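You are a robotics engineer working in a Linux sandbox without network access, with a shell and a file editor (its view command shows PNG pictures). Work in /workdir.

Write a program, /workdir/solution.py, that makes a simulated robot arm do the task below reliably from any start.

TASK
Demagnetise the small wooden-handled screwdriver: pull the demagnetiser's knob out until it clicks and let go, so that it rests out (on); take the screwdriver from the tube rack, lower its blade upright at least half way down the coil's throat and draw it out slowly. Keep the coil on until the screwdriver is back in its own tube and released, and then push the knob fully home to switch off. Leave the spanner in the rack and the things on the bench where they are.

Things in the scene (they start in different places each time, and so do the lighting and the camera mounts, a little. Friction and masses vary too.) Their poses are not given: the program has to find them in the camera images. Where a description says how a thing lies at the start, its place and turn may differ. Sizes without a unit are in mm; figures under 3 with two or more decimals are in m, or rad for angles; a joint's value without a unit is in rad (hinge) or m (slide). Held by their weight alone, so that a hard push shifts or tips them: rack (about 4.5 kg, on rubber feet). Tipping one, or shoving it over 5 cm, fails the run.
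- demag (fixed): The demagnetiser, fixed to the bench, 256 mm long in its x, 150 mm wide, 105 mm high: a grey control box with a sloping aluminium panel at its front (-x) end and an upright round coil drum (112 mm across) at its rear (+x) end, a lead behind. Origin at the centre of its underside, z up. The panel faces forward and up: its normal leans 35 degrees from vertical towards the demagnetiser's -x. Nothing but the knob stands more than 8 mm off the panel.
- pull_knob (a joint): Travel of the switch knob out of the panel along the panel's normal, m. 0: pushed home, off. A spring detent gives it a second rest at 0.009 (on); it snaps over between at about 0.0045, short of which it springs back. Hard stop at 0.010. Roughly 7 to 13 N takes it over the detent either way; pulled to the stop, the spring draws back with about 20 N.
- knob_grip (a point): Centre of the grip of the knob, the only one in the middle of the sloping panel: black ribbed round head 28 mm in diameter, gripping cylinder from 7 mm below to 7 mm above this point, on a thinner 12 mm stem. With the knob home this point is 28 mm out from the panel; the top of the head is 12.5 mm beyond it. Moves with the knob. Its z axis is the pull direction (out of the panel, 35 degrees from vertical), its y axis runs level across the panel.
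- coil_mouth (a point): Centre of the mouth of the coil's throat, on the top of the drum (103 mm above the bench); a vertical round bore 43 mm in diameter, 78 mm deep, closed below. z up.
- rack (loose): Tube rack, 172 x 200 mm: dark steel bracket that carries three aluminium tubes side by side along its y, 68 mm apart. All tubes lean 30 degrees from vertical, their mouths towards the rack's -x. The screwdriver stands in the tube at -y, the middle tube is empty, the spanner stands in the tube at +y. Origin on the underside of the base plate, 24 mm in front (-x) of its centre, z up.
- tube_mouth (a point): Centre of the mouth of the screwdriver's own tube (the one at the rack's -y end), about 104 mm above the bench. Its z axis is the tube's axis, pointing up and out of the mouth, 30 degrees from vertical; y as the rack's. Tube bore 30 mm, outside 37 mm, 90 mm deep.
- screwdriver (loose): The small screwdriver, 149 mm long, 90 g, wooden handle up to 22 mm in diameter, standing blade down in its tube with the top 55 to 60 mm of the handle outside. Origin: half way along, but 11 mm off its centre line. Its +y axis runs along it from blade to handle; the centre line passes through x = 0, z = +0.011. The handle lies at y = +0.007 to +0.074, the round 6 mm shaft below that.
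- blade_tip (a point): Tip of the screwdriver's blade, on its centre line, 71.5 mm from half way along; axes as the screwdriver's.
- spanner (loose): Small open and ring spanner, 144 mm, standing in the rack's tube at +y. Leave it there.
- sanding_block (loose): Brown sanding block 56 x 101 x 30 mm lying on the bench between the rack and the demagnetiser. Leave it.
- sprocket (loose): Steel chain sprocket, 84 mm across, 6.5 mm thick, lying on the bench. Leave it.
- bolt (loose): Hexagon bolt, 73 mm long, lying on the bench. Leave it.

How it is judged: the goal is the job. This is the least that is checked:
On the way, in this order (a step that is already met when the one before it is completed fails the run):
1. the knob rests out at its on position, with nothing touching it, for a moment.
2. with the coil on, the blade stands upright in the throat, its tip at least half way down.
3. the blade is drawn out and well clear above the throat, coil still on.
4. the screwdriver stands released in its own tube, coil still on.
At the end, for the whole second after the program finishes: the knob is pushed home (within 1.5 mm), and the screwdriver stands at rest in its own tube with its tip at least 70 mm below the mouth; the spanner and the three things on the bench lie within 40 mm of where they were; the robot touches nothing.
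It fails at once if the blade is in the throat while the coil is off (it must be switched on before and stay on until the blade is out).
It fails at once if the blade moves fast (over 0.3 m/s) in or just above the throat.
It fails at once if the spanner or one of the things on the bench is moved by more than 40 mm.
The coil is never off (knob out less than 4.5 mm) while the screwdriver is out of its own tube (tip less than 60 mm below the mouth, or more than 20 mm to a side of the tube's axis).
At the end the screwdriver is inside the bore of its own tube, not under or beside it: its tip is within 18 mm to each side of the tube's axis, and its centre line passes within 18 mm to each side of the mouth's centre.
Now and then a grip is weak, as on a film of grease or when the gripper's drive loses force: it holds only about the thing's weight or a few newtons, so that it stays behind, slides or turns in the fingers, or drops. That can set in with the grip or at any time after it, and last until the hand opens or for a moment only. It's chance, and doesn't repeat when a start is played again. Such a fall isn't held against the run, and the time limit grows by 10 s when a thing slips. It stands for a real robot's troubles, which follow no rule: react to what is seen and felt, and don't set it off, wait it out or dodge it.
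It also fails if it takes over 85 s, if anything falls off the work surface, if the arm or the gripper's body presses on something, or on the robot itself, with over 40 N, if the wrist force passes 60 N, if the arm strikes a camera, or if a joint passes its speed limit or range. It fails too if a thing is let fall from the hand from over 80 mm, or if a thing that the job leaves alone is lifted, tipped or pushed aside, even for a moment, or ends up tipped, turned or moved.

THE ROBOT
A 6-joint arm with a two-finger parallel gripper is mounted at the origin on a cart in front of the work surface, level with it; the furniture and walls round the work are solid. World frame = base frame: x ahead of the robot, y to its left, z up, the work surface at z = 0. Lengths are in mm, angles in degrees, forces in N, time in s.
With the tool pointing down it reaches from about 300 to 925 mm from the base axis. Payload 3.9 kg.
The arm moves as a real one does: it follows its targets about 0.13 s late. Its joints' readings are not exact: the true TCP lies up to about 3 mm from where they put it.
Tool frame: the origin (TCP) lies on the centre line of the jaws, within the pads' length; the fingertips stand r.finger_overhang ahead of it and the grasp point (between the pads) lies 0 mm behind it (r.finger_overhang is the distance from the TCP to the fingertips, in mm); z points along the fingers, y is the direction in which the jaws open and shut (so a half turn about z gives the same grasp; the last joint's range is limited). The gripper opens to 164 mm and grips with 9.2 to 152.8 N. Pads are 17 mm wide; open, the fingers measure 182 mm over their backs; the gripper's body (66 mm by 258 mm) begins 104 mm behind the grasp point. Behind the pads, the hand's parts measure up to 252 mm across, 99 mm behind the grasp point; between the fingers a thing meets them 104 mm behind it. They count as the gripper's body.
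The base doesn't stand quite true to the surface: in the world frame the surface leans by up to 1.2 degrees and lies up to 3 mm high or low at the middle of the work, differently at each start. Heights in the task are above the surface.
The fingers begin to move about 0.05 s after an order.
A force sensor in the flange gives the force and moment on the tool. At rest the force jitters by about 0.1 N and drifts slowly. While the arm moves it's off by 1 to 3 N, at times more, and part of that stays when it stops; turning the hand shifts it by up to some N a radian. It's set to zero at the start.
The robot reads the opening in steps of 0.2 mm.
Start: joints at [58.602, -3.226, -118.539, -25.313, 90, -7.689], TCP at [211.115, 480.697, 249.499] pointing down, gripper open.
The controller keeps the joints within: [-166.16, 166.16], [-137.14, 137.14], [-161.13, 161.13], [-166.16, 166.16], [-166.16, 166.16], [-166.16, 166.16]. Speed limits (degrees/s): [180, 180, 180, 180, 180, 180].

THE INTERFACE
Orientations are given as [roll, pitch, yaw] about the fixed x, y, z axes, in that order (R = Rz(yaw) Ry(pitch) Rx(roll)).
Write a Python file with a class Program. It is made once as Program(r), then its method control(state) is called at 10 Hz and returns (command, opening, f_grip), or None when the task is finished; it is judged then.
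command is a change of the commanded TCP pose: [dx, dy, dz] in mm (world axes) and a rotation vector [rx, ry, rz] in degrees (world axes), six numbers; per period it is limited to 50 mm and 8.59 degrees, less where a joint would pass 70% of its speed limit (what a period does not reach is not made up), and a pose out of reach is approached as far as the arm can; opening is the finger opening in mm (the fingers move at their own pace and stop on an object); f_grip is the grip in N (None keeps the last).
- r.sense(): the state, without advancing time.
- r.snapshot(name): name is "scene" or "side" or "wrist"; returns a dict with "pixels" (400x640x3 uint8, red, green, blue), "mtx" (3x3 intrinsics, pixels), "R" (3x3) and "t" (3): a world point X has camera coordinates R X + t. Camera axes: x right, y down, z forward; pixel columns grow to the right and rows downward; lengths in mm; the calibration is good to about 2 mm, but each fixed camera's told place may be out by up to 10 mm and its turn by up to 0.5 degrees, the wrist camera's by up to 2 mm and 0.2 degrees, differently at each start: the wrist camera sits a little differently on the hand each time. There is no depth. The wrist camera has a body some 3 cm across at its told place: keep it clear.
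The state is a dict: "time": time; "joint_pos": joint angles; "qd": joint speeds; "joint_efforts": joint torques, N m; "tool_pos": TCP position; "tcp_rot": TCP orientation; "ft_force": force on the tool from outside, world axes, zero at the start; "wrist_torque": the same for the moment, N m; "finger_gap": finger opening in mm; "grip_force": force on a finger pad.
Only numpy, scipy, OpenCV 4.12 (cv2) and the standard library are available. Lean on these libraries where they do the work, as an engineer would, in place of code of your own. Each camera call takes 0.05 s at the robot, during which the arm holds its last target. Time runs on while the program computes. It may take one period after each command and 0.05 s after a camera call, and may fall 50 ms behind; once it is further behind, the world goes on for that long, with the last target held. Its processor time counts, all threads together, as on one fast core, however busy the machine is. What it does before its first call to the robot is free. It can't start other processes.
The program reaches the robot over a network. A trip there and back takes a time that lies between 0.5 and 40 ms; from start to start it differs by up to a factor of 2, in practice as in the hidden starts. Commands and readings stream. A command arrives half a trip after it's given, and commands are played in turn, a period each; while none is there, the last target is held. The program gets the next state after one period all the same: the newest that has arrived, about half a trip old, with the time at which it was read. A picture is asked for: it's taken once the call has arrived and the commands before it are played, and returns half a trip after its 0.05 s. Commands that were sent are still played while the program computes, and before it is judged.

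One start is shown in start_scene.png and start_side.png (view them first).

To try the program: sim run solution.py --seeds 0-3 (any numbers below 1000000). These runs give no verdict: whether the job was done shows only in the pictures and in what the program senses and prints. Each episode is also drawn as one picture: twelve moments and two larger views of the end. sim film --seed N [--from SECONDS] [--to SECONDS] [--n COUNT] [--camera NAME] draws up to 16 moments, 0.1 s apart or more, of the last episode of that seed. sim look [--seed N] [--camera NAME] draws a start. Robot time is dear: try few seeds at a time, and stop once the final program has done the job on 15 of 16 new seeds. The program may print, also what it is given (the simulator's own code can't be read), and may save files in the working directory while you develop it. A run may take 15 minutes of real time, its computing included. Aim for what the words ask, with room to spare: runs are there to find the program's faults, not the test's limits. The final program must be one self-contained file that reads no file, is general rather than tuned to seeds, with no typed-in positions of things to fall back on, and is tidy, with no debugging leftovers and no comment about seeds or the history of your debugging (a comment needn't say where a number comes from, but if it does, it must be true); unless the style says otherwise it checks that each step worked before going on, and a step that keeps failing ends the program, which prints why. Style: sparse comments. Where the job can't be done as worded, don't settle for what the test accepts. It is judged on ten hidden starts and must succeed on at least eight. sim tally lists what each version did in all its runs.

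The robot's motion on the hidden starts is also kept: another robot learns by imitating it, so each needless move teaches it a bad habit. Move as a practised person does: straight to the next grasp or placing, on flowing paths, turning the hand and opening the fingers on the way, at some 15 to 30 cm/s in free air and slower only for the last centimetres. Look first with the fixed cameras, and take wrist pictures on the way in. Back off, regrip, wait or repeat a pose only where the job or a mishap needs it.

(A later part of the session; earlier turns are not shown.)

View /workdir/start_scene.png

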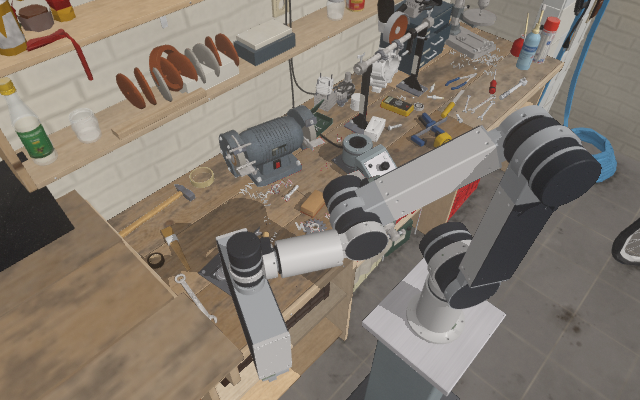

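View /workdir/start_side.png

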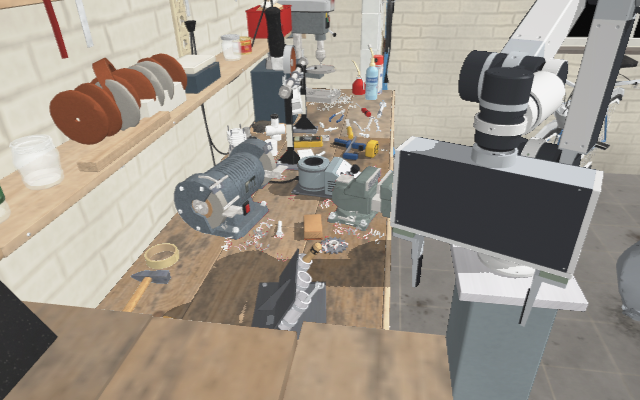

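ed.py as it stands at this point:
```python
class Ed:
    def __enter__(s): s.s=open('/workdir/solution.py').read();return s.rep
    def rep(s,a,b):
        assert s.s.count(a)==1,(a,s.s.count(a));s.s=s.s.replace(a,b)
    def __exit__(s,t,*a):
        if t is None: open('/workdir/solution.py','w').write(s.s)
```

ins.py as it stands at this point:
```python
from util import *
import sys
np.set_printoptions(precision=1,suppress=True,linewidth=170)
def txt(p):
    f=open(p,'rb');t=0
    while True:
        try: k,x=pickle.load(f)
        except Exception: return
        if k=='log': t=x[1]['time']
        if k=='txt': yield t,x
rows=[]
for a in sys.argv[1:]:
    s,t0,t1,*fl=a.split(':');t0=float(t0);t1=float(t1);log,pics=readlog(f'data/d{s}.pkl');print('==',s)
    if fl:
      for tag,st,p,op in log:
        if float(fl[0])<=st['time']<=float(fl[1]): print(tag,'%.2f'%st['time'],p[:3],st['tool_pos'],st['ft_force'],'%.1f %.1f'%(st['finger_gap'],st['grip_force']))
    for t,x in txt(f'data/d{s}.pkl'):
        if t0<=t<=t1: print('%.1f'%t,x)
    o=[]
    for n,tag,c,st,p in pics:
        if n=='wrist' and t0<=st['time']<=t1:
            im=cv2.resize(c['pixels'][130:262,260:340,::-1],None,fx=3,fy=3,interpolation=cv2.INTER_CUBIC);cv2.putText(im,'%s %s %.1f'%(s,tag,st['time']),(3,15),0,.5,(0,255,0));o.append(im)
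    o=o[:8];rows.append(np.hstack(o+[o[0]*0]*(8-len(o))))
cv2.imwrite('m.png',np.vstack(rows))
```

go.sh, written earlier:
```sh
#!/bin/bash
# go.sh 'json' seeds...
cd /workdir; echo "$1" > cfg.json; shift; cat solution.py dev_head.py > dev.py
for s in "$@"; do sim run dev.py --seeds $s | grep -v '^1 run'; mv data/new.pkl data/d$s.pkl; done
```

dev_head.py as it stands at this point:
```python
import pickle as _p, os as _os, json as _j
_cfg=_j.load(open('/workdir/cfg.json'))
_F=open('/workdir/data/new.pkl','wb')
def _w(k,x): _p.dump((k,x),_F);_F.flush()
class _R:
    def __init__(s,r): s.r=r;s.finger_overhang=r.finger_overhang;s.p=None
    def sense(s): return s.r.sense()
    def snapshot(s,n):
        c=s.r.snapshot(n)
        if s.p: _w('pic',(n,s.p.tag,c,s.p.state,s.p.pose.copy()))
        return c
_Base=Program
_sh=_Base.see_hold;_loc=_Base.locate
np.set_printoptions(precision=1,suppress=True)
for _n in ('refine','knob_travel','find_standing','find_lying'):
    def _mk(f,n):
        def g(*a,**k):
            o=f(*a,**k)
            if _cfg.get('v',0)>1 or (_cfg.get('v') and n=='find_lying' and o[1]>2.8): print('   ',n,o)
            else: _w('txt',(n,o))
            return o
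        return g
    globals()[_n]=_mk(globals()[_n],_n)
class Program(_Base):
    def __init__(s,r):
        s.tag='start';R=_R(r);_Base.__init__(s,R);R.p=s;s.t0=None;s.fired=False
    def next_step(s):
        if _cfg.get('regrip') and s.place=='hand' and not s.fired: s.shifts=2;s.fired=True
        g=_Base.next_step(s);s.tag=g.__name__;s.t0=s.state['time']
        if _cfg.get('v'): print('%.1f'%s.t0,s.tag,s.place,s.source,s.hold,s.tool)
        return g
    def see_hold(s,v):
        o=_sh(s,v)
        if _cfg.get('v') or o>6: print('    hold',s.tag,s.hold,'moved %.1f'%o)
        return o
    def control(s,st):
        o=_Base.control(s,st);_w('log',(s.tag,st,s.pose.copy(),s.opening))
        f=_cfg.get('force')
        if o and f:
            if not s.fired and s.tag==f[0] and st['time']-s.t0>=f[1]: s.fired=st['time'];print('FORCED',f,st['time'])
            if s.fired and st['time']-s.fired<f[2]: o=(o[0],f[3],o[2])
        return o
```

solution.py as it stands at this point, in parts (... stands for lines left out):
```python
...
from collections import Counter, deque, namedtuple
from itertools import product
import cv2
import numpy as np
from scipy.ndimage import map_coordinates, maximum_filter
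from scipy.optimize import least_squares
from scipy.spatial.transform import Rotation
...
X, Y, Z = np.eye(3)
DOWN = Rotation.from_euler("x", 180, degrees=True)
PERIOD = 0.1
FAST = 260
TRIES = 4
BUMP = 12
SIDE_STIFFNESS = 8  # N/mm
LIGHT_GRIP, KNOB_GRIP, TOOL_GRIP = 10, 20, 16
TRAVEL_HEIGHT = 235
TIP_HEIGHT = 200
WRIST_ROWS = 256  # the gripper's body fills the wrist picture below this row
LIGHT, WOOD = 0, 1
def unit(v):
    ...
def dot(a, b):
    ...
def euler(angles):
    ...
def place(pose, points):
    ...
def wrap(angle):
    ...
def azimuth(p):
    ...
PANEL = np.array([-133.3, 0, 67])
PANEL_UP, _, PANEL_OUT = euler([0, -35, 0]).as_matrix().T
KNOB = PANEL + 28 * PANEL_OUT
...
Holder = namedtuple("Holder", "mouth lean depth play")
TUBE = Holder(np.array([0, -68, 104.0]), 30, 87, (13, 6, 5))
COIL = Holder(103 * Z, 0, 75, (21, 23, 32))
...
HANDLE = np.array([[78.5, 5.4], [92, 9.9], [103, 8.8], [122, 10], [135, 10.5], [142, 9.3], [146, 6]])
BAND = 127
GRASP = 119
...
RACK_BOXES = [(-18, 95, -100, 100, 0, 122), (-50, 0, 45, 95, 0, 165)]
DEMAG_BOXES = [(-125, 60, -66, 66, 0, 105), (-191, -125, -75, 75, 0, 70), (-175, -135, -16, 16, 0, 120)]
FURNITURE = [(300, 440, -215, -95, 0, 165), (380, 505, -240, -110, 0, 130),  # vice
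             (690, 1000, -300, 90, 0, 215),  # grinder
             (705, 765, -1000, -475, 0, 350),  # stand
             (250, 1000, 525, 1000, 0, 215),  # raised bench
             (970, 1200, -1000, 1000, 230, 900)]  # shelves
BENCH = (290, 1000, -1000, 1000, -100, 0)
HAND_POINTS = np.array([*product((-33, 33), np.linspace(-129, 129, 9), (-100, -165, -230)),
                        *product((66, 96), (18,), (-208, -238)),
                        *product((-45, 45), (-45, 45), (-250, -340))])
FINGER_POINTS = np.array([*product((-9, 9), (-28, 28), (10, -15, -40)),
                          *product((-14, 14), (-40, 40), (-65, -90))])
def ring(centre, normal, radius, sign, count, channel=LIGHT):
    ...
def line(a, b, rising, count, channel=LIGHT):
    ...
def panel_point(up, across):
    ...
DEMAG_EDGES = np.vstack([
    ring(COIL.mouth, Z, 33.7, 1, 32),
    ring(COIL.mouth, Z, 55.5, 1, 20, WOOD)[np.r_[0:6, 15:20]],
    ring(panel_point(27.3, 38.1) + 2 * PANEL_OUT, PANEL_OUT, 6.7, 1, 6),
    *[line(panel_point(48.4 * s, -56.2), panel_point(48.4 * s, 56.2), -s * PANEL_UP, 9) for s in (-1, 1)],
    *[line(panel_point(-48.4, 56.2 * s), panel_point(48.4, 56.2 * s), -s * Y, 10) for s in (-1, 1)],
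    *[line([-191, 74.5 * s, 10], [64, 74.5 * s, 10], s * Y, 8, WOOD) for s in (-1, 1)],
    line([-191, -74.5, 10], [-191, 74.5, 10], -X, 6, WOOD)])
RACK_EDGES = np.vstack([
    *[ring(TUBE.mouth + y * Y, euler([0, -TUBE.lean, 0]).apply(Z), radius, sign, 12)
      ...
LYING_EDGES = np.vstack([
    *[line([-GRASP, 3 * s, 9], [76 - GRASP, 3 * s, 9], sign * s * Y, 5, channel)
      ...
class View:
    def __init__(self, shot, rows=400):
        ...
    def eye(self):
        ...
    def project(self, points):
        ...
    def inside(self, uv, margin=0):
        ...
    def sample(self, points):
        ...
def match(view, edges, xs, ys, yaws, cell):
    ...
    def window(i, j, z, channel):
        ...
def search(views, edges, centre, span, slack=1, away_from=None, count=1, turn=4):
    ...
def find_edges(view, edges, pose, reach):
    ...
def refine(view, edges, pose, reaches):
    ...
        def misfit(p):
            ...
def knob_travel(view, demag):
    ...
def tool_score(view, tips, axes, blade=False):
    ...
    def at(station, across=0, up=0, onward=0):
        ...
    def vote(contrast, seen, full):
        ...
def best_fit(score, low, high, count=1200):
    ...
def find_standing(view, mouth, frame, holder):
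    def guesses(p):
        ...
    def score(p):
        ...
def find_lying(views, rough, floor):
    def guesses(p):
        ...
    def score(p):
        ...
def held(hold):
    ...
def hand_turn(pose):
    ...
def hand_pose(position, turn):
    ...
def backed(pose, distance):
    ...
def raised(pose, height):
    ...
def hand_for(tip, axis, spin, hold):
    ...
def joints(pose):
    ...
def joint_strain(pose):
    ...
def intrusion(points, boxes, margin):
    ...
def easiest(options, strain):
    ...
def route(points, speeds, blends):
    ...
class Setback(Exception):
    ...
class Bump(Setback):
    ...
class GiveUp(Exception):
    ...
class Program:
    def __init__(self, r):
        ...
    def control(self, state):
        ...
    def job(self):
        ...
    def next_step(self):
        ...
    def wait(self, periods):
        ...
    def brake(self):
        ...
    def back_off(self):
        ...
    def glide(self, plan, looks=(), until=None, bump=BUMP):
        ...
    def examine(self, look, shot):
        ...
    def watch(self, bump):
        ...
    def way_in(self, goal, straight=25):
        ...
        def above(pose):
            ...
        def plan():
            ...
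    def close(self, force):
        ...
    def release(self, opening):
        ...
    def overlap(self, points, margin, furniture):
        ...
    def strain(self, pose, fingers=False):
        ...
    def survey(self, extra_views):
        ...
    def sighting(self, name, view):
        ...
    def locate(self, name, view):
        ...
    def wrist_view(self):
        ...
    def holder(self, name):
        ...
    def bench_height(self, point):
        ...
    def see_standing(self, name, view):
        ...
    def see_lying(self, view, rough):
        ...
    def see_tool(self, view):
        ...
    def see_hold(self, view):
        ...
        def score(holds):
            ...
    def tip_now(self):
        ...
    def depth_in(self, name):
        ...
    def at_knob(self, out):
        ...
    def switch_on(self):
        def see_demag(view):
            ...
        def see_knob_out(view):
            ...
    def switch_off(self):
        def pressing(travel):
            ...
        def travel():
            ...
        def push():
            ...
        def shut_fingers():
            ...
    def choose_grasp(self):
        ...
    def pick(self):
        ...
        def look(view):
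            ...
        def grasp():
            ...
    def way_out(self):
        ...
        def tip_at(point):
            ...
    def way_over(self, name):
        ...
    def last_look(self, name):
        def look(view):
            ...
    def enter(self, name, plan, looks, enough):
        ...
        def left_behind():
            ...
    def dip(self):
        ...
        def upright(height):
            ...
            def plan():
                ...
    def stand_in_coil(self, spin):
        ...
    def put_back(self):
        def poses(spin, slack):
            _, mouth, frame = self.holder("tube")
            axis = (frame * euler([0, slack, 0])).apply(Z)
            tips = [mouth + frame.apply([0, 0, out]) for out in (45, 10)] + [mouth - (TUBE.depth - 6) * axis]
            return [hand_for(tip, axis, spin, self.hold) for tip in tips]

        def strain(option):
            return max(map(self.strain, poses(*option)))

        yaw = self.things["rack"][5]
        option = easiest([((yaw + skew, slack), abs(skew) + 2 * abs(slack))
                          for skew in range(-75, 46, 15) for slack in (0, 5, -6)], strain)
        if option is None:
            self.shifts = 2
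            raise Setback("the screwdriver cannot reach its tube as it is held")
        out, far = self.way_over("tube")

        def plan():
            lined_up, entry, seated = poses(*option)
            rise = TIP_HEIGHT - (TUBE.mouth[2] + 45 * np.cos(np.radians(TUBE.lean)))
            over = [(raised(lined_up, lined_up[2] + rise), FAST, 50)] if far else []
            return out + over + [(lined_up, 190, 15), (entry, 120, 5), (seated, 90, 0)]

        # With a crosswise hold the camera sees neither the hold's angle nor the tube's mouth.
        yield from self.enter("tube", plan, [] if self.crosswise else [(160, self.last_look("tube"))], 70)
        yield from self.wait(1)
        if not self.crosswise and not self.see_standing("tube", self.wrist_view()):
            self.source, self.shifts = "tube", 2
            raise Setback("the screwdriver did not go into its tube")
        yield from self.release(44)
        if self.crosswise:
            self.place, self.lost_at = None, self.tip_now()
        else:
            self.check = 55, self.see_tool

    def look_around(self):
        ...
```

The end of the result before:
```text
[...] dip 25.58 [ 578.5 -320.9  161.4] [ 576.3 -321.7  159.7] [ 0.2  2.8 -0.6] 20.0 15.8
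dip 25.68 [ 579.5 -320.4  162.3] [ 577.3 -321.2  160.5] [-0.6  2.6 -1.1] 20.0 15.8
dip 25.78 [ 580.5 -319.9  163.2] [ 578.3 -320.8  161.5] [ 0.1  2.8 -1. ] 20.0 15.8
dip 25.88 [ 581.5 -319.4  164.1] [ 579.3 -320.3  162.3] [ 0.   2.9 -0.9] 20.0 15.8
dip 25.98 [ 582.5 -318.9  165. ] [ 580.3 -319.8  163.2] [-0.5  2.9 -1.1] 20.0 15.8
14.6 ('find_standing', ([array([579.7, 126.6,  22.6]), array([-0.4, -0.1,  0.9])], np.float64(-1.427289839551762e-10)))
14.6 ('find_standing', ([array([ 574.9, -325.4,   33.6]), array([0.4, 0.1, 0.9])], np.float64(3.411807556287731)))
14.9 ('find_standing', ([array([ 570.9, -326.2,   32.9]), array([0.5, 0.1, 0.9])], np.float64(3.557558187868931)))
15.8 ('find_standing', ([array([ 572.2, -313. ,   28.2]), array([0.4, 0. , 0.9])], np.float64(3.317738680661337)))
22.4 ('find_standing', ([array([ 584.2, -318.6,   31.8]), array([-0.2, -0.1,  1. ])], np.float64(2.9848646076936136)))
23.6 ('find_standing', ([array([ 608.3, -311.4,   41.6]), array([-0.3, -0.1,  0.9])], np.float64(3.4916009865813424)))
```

```bash
cd /workdir && python3 - <<'E'
import pickle,numpy as np
np.set_printoptions(precision=1,suppress=True)
f=open('data/d22.pkl','rb')
try:
  while 1:
    k,x=pickle.load(f)
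    if k=='log' and np.linalg.norm(x[1]['ft_force'])>9: print(x[0],round(x[1]['time'],2),x[1]['tool_pos'],x[1]['ft_force'],x[1]['finger_gap'],x[1]['grip_force'])
except EOFError: pass
E
```

```text
put_back 33.27 [527.4 112.1 140.3] [-17.8  -0.9  29.4] 19.964 15.920973611337104
```

```bash
cd /workdir && python3 - <<'E'
from ed import Ed
with Ed() as rep:
    rep("[mouth - (TUBE.depth - 6) * axis]","[mouth - depth * axis]")
    rep("""        yaw = self.things["rack"][5]
        option""","""        depth = TUBE.depth - (6 if self.picks == 1 else 11)  # a regrip is less sure of the tip's place
        yaw = self.things["rack"][5]
        option""")
E
python3 -m pyflakes solution.py 2>&1 | head; awk 'length>120' solution.py; grep -n -i "seed\|debug\|open(" solution.py
sim run solution.py --seeds 100-107
```

```text
seed 100: ran (32.48 s, 0.38 s of it while the program computed)
  peaks (forces smoothed over 0.04 s; joint_speed as a share of its limit): {'wrist_N': 18.03, 'joint_speed': 0.3}
  printed:
    8.6 s: the rack is not where the fixed cameras put it
    Done: the screwdriver is demagnetised and in its tube, and the coil is off.
seed 101: ran (29.82 s, 0.21 s of it while the program computed)
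  peaks (forces smoothed over 0.04 s; joint_speed as a share of its limit): {'wrist_N': 9.66, 'joint_speed': 0.44}
  printed:
    Done: the screwdriver is demagnetised and in its tube, and the coil is off.
seed 102: ran (31.69 s, 0.22 s of it while the program computed)
  peaks (forces smoothed over 0.04 s; joint_speed as a share of its limit): {'wrist_N': 17.53, 'joint_speed': 0.33}
  printed:
    Done: the screwdriver is demagnetised and in its tube, and the coil is off.
seed 103: ran (29.24 s, 0.21 s of it while the program computed)
  peaks (forces smoothed over 0.04 s; joint_speed as a share of its limit): {'wrist_N': 8.19, 'joint_speed': 0.43}
  printed:
    Done: the screwdriver is demagnetised and in its tube, and the coil is off.
seed 104: ran (31.69 s, 0.22 s of it while the program computed)
  peaks (forces smoothed over 0.04 s; joint_speed as a share of its limit): {'wrist_N': 19.27, 'joint_speed': 0.29}
  printed:
    Done: the screwdriver is demagnetised and in its tube, and the coil is off.
seed 105: ran (30.69 s, 0.26 s of it while the program computed)
  peaks (forces smoothed over 0.04 s; joint_speed as a share of its limit): {'wrist_N': 8.47, 'joint_speed': 0.28}
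  printed:
    Done: the screwdriver is demagnetised and in its tube, and the coil is off.
seed 106: ran (30.05 s, 0.28 s of it while the program computed)
  peaks (forces smoothed over 0.04 s; joint_speed as a share of its limit): {'wrist_N': 8.64, 'joint_speed': 0.37}
  printed:
    Done: the screwdriver is demagnetised and in its tube, and the coil is off.
seed 107: ran (30.98 s, 0.23 s of it while the program computed)
  peaks (forces smoothed over 0.04 s; joint_speed as a share of its limit): {'wrist_N': 8.54, 'joint_speed': 0.33}
  printed:
    Done: the screwdriver is demagnetised and in its tube, and the coil is off.
seed 100 drawn, picture: /workdir/pics/film_86_100.png
seed 101 drawn, picture: /workdir/pics/film_86_101.png
seed 102 drawn, picture: /workdir/pics/film_86_102.png
seed 103 drawn, picture: /workdir/pics/film_86_103.png
seed 104 drawn, picture: /workdir/pics/film_86_104.png
seed 105 drawn, picture: /workdir/pics/film_86_105.png
seed 106 drawn, picture: /workdir/pics/film_86_106.png
seed 107 drawn, picture: /workdir/pics/film_86_107.png
8 run
```

View /workdir/pics/film_86_100.png

```bash
cd /workdir && sim run solution.py --seeds 108-115
```

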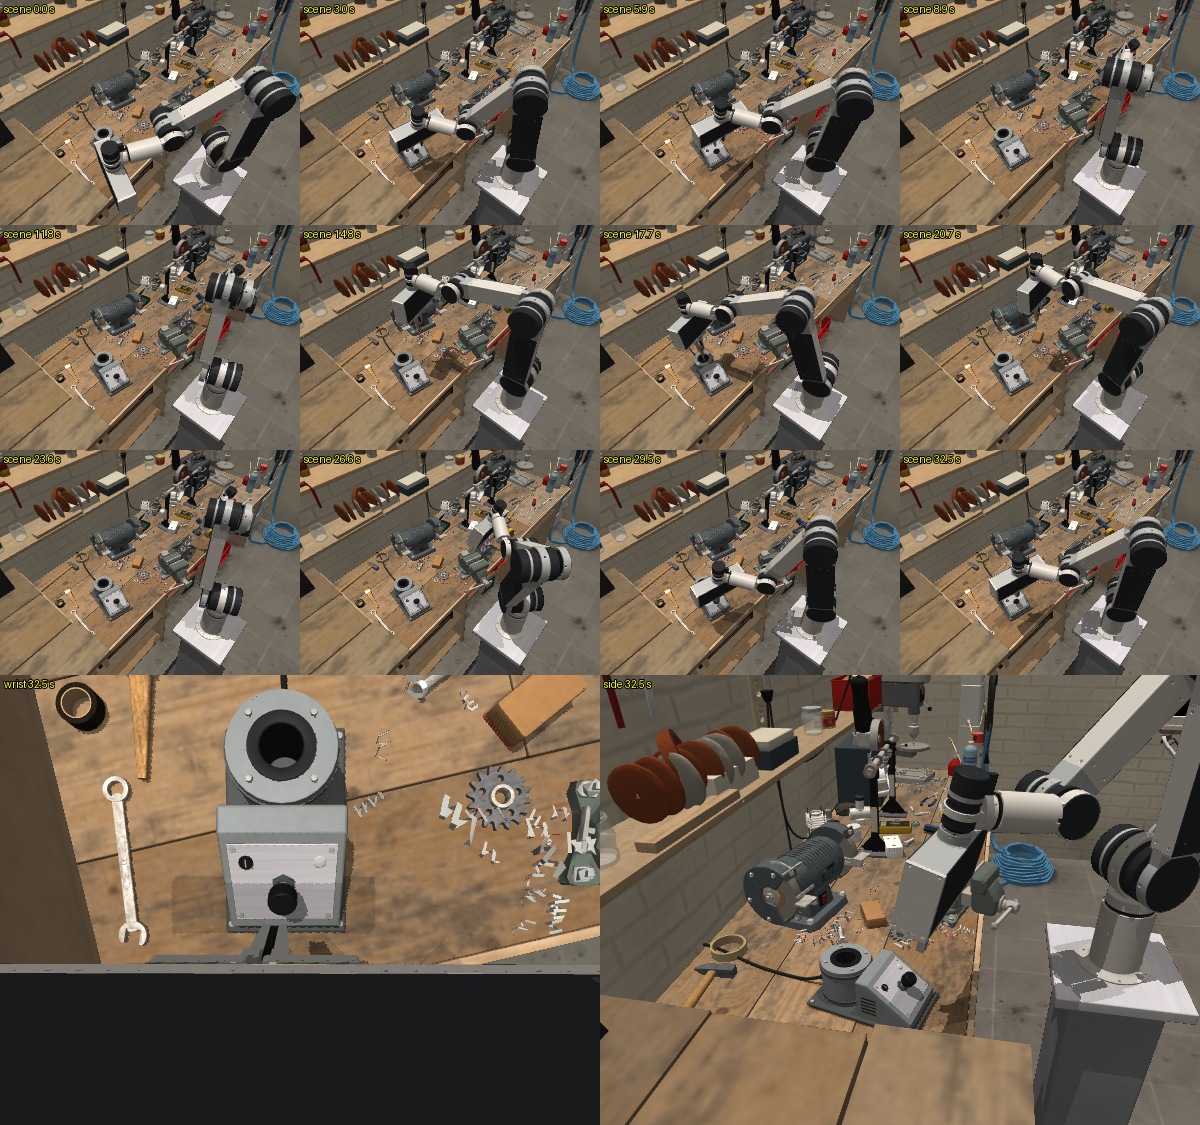

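```text
seed 108: ran (32.11 s, 0.27 s of it while the program computed)
  peaks (forces smoothed over 0.04 s; joint_speed as a share of its limit): {'wrist_N': 17.09, 'joint_speed': 0.31}
  printed:
    Done: the screwdriver is demagnetised and in its tube, and the coil is off.
seed 109: ran (31.07 s, 0.25 s of it while the program computed)
  peaks (forces smoothed over 0.04 s; joint_speed as a share of its limit): {'wrist_N': 18.99, 'joint_speed': 0.41}
  printed:
    Done: the screwdriver is demagnetised and in its tube, and the coil is off.
seed 110: ran (28.55 s, 0.23 s of it while the program computed)
  peaks (forces smoothed over 0.04 s; joint_speed as a share of its limit): {'wrist_N': 9.8, 'joint_speed': 0.42}
  printed:
    13.6 s: the screwdriver moved in the fingers
    Done: the screwdriver is demagnetised and in its tube, and the coil is off.
seed 111: ran (30.89 s, 0.25 s of it while the program computed)
  peaks (forces smoothed over 0.04 s; joint_speed as a share of its limit): {'wrist_N': 7.07, 'joint_speed': 0.38}
  printed:
    Done: the screwdriver is demagnetised and in its tube, and the coil is off.
seed 112: ran (31.13 s, 0.22 s of it while the program computed)
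  peaks (forces smoothed over 0.04 s; joint_speed as a share of its limit): {'wrist_N': 7.86, 'joint_speed': 0.3}
  printed:
    14.0 s: the screwdriver moved in the fingers
    Done: the screwdriver is demagnetised and in its tube, and the coil is off.
seed 113: ran (31.02 s, 0.23 s of it while the program computed)
  peaks (forces smoothed over 0.04 s; joint_speed as a share of its limit): {'wrist_N': 6.89, 'joint_speed': 0.37}
  printed:
    14.0 s: the screwdriver moved in the fingers
    Done: the screwdriver is demagnetised and in its tube, and the coil is off.
seed 114: ran (28.78 s, 0.15 s of it while the program computed)
  peaks (forces smoothed over 0.04 s; joint_speed as a share of its limit): {'wrist_N': 10.55, 'joint_speed': 0.38}
  printed:
    Done: the screwdriver is demagnetised and in its tube, and the coil is off.
seed 115: ran (38.06 s, 0.33 s of it while the program computed)
  peaks (forces smoothed over 0.04 s; joint_speed as a share of its limit): {'wrist_N': 12.03, 'joint_speed': 0.47}
  printed:
    15.3 s: the screwdriver moved in the fingers
    15.9 s: the screwdriver moved in the fingers
    Done: the screwdriver is demagnetised and in its tube, and the coil is off.
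seed 108 drawn, picture: /workdir/pics/film_94_108.png
seed 109 drawn, picture: /workdir/pics/film_94_109.png
seed 110 drawn, picture: /workdir/pics/film_94_110.png
seed 111 drawn, picture: /workdir/pics/film_94_111.png
seed 112 drawn, picture: /workdir/pics/film_94_112.png
seed 113 drawn, picture: /workdir/pics/film_94_113.png
seed 114 drawn, picture: /workdir/pics/film_94_114.png
seed 115 drawn, picture: /workdir/pics/film_94_115.png
8 run
```

```bash
cd /workdir && sim film --seed 115 --from 10 --to 18 --n 16 --camera wrist; sim film --seed 112 --from 9.5 --to 17 --n 16 --camera wrist; sim film --seed 110 --from 9.5 --to 17 --n 16 --camera wrist;  sim film --seed 113 --from 9.5 --to 17 --n 16 --camera wrist
```

```text
picture: /workdir/pics/part_3_115.png
picture: /workdir/pics/part_4_112.png
picture: /workdir/pics/part_5_110.png
picture: /workdir/pics/part_6_113.png
```

View /workdir/pics/part_3_115.png

View /workdir/pics/part_4_112.png

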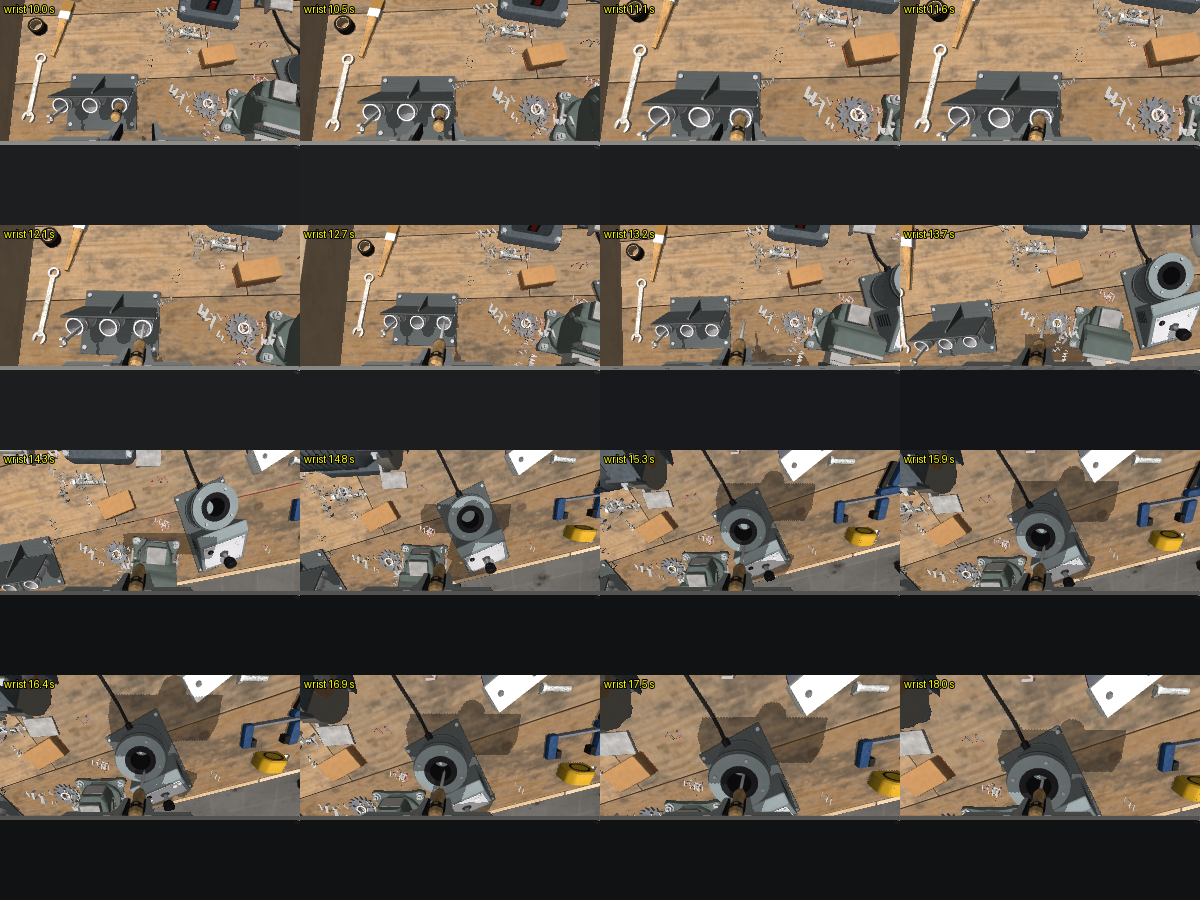

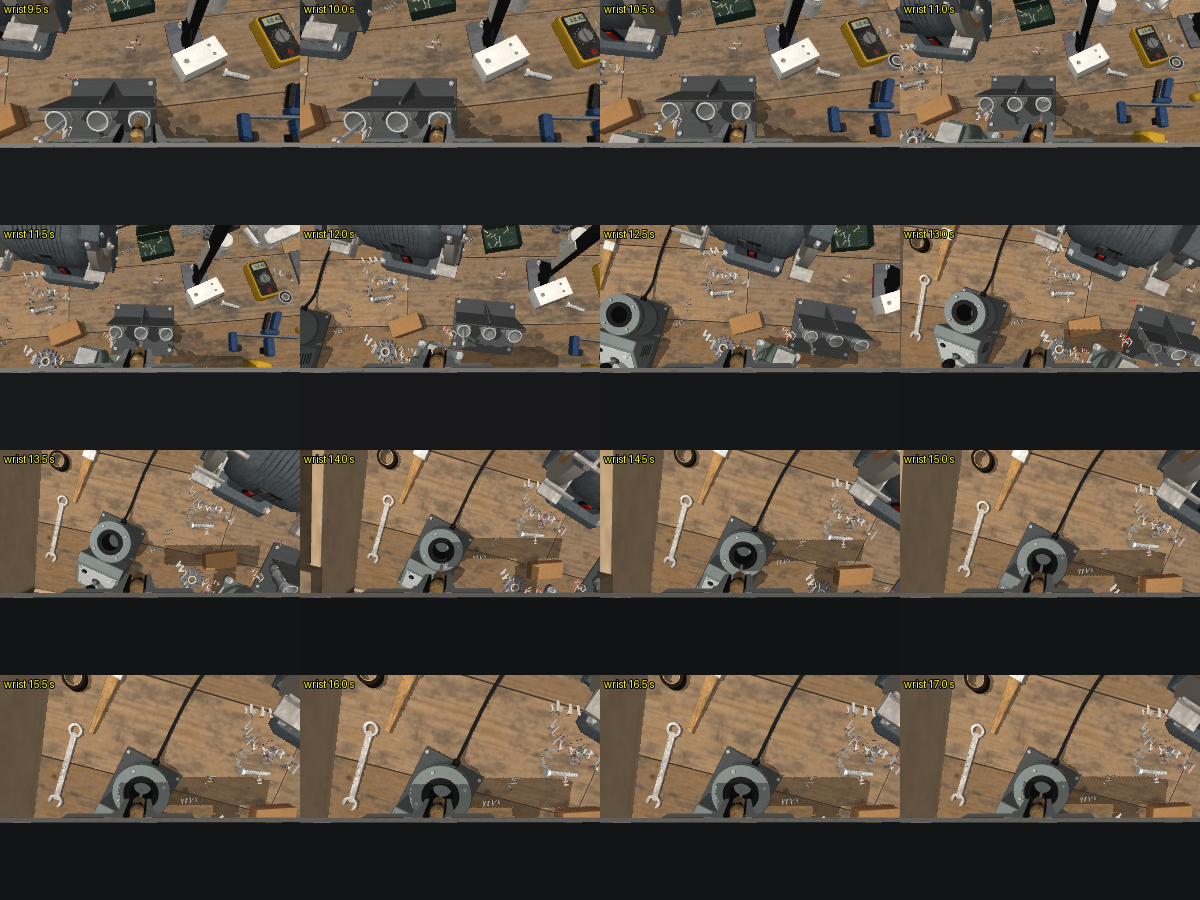

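```bash
cd /workdir && sed -i 's/s.tag,s.place,s.source,s.hold,s.tool)/s.tag,s.place,s.source)/' dev_head.py; ./go.sh '{"v":1}' 115 110 112 113 | grep -v "drawn, pic\|peaks\|printed"; python3 ins.py 115:11:17 110:10:15 112:10:15 113:10:15 >/dev/null
```

View /workdir/m.png

```text
seed 115: ran (50.48 s, 0.21 s of it while the program computed)
    0.1 switch_on tube None
    6.9 pick tube None
    11.3 dip hand tube
        hold dip [ 14.8 118.2  -0.3  -0.4] moved 1.6
        hold dip [ 16.2 117.5   0.4  -0.4] moved 3.6
    16.6 put_back hand drawn
        hold put_back [ 21.9 119.6   0.2  -2. ] moved 12.0
    22.1 s: the screwdriver moved in the fingers
    22.4 put_back hand None
        hold put_back [ 21.6 119.7   0.1  -1.9] moved 0.7
    23.3 s: the hand ran into something
    24.0 put_back hand None
        hold put_back [ 46.2 119.8   0.4  -1.8] moved 51.1
    24.3 s: the screwdriver moved in the fingers
    24.6 dip hand None
        hold dip [ 12.6 110.3  -1.8  -0.5] moved 69.2
    27.7 s: the screwdriver moved in the fingers
    28.0 dip hand None
        hold dip [ 12.4 109.8  -1.6  -0.8] moved 0.7
    32.6 pick coil None
    34.0 dip hand coil
    36.4 put_back hand drawn
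        hold put_back [  8.4 117.1  -0.4  -0.9] moved 2.1
    43.5 switch_off tube None
    Done: the screwdriver is demagnetised and in its tube, and the coil is off.
seed 110: ran (28.03 s, 0.2 s of it while the program computed)
    0.1 switch_on tube None
    6.7 pick tube None
    10.3 dip hand tube
        hold dip [ 20.2 119.5   0.4  -0.9] moved 7.1
        hold dip [ 20.3 119.2   0.9  -0.2] moved 1.1
    15.0 put_back hand drawn
        hold put_back [ 20.1 118.8   0.8  -0.5] moved 0.8
    21.8 switch_off tube None
    Done: the screwdriver is demagnetised and in its tube, and the coil is off.
seed 112: ran (30.67 s, 0.23 s of it while the program computed)
    0.1 switch_on tube None
    4.9 pick tube None
    9.9 dip hand tube
        hold dip [  8.1 116.9  -0.4   0.1] moved 2.1
        hold dip [  8.3 116.3  -0.5   0.7] moved 0.9
    15.5 put_back hand drawn
        hold put_back [  8.3 115.6  -0.1   0.5] moved 0.8
    23.1 switch_off tube None
    Done: the screwdriver is demagnetised and in its tube, and the coil is off.
seed 113: ran (30.35 s, 0.23 s of it while the program computed)
    0.1 switch_on tube None
    5.0 pick tube None
    9.7 dip hand tube
        hold dip [  8.7 117.   -0.   -0.6] moved 2.5
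        hold dip [  8.2 117.3  -0.3   0.2] moved 1.5
    15.4 put_back hand drawn
        hold put_back [  8.6 117.8  -0.3  -0.7] moved 1.2
    23.2 switch_off tube None
    Done: the screwdriver is demagnetised and in its tube, and the coil is off.
```

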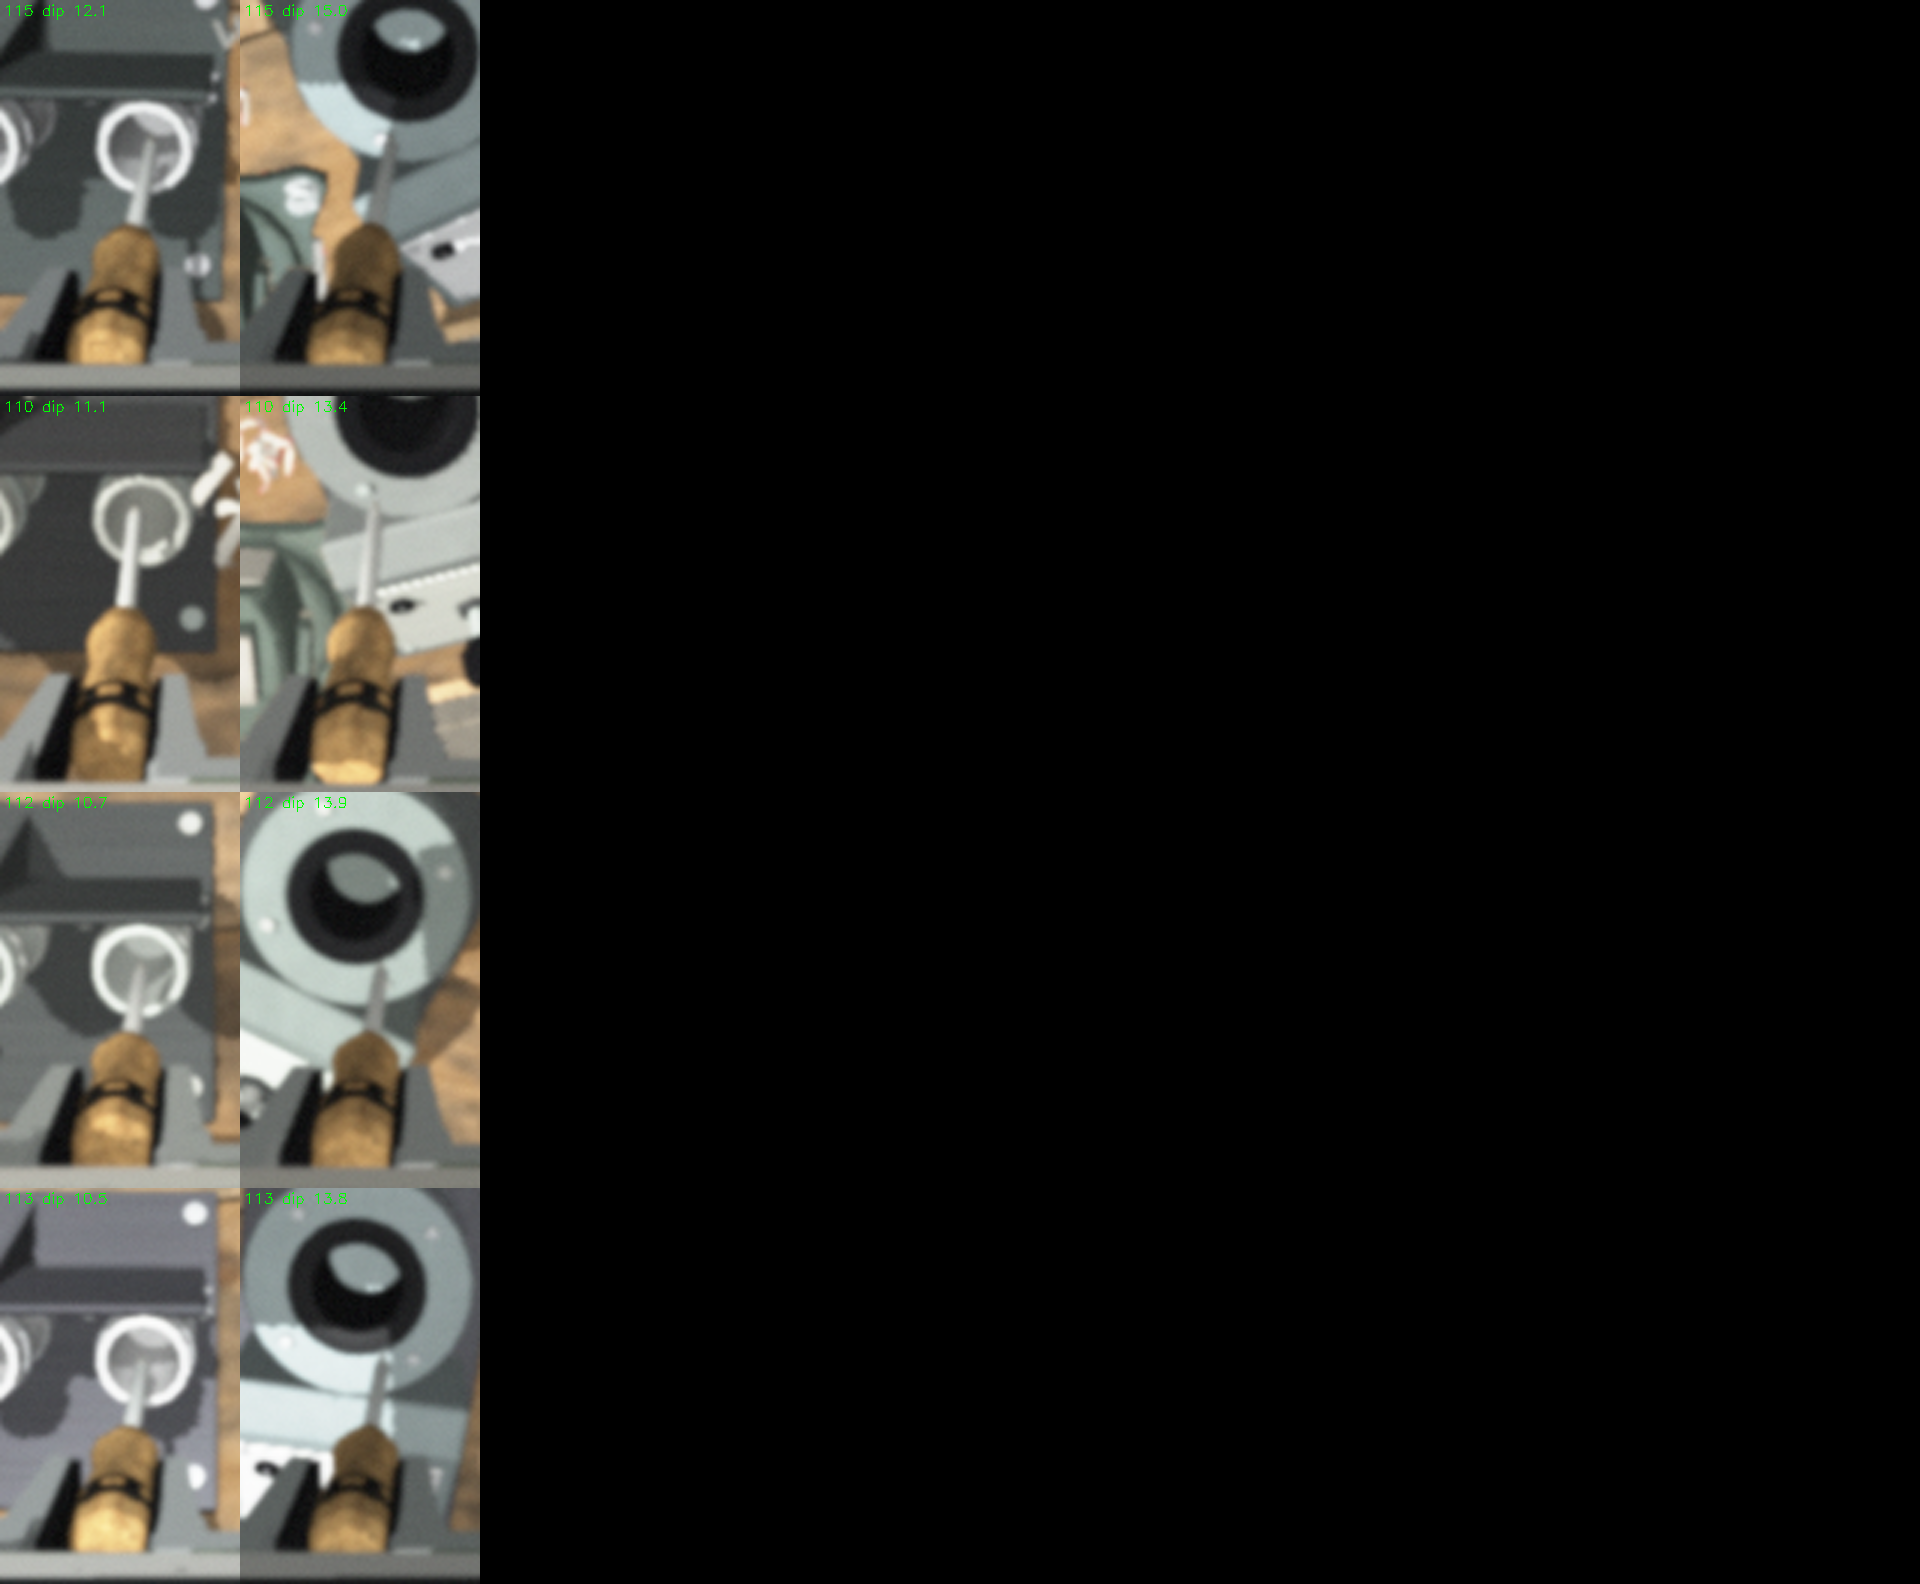

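```bash
cd /workdir && cat ins.py; python3 ins.py 115:14:29:22.5:24.5; ls data | wc -l; ls data/d*.pkl
```

View /workdir/m.png

```text
from util import *
import sys
np.set_printoptions(precision=1,suppress=True,linewidth=170)
def txt(p):
    f=open(p,'rb');t=0
    while True:
        try: k,x=pickle.load(f)
        except Exception: return
        if k=='log': t=x[1]['time']
        if k=='txt': yield t,x
rows=[]
for a in sys.argv[1:]:
    s,t0,t1,*fl=a.split(':');t0=float(t0);t1=float(t1);log,pics=readlog(f'data/d{s}.pkl');print('==',s)
    if fl:
      for tag,st,p,op in log:
        if float(fl[0])<=st['time']<=float(fl[1]): print(tag,'%.2f'%st['time'],p[:3],st['tool_pos'],st['ft_force'],'%.1f %.1f'%(st['finger_gap'],st['grip_force']))
    for t,x in txt(f'data/d{s}.pkl'):
        if t0<=t<=t1: print('%.1f'%t,x)
    o=[]
    for n,tag,c,st,p in pics:
        if n=='wrist' and t0<=st['time']<=t1:
            im=cv2.resize(c['pixels'][130:262,260:340,::-1],None,fx=3,fy=3,interpolation=cv2.INTER_CUBIC);cv2.putText(im,'%s %s %.1f'%(s,tag,st['time']),(3,15),0,.5,(0,255,0));o.append(im)
    o=o[:8];rows.append(np.hstack(o+[o[0]*0]*(8-len(o))))
cv2.imwrite('m.png',np.vstack(rows))
== 115
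put_back 22.64 [389.5 189.8 237.6] [390.4 190.7 231.2] [ 0.7  2.5 -2.2] 20.8 15.5
put_back 22.74 [393.4 189.5 232. ] [389.7 190.6 233.6] [ 0.5  2.5 -1.6] 20.8 15.5
put_back 22.84 [399.3 189.1 221.9] [389.9 190.4 236.3] [1.1 2.8 0. ] 20.8 15.5
put_back 22.94 [404.9 188.8 212.3] [392.7 190.1 234.6] [1.1 2.3 1.3] 20.8 15.5
put_back 23.04 [409.4 188.5 204.5] [397.6 189.8 227.3] [1.2 2.  0.3] 20.8 15.5
put_back 23.14 [413.8 188.3 196.8] [403.1 189.5 218.2] [ 1.2  2.  -1. ] 20.8 15.5
put_back 23.24 [418.2 188.  189.1] [408.  189.1 209.6] [ 1.   1.8 -0.9] 20.8 15.5
put_back 23.34 [404.9 188.8 212.3] [414.6 189.8 204.6] [-9.8  2.8 29.1] 21.0 16.3
put_back 23.44 [399.3 189.1 221.9] [417.4 189.2 197.7] [ 3.5  2.  -6.6] 20.8 15.5
put_back 23.54 [393.4 189.5 232. ] [409.2 188.3 203. ] [-0.3  2.4 -2.2] 20.8 15.5
put_back 23.64 [393.4 189.5 232. ] [402.9 189.  216. ] [ 1.3  2.1 -0.6] 20.8 15.5
put_back 23.74 [393.4 189.5 232. ] [397.1 189.4 226.1] [-0.3  2.8  0.1] 20.8 15.5
put_back 23.84 [393.4 189.5 232. ] [394.7 189.6 230.6] [ 0.8  2.4 -0.5] 20.8 15.5
put_back 23.94 [393.4 189.5 232. ] [393.8 189.5 231.4] [ 1.2  2.5 -1.5] 20.8 15.5
put_back 24.04 [392.  189.5 234.5] [393.7 189.6 231.8] [ 1.4  2.2 -1.1] 20.8 15.5
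put_back 24.14 [389.7 189.6 238.6] [393.5 189.7 232.1] [ 1.8  2.2 -1.7] 20.8 15.5
put_back 24.32 [388.3 189.7 241. ] [392.3 189.9 234.8] [ 2.6  2.2 -1.9] 20.8 15.5
put_back 24.42 [387.8 189.7 242. ] [390.8 189.9 237.3] [ 1.4  2.1 -1.4] 20.8 15.5
21.9 ('refine', (array([473. , 255.4,  -4. ,   0. ,   0. ,  -3. ]), np.float64(0.9166666666666666)))
22.5 ('refine', (array([472.7, 255. ,  -2.9,  -0.1,   0. ,  -3. ]), np.float64(0.9166666666666666)))
24.1 ('refine', (array([472.7, 254.8,  -3.1,  -0. ,  -0.1,  -3. ]), np.float64(0.9166666666666666)))
63
data/d0.pkl
data/d10.pkl
data/d11.pkl
data/d110.pkl
data/d112.pkl
data/d113.pkl
data/d115.pkl
data/d12.pkl
data/d13.pkl
data/d14.pkl
data/d15.pkl
data/d17.pkl
data/d19.pkl
data/d20.pkl
data/d21.pkl
data/d22.pkl
data/d23.pkl
data/d24.pkl
data/d25.pkl
data/d26.pkl
data/d27.pkl
data/d28.pkl
data/d29.pkl
data/d3.pkl
data/d30.pkl
data/d31.pkl
data/d32.pkl
data/d33.pkl
data/d4.pkl
data/d5.pkl
data/d6.pkl
data/d7.pkl
```

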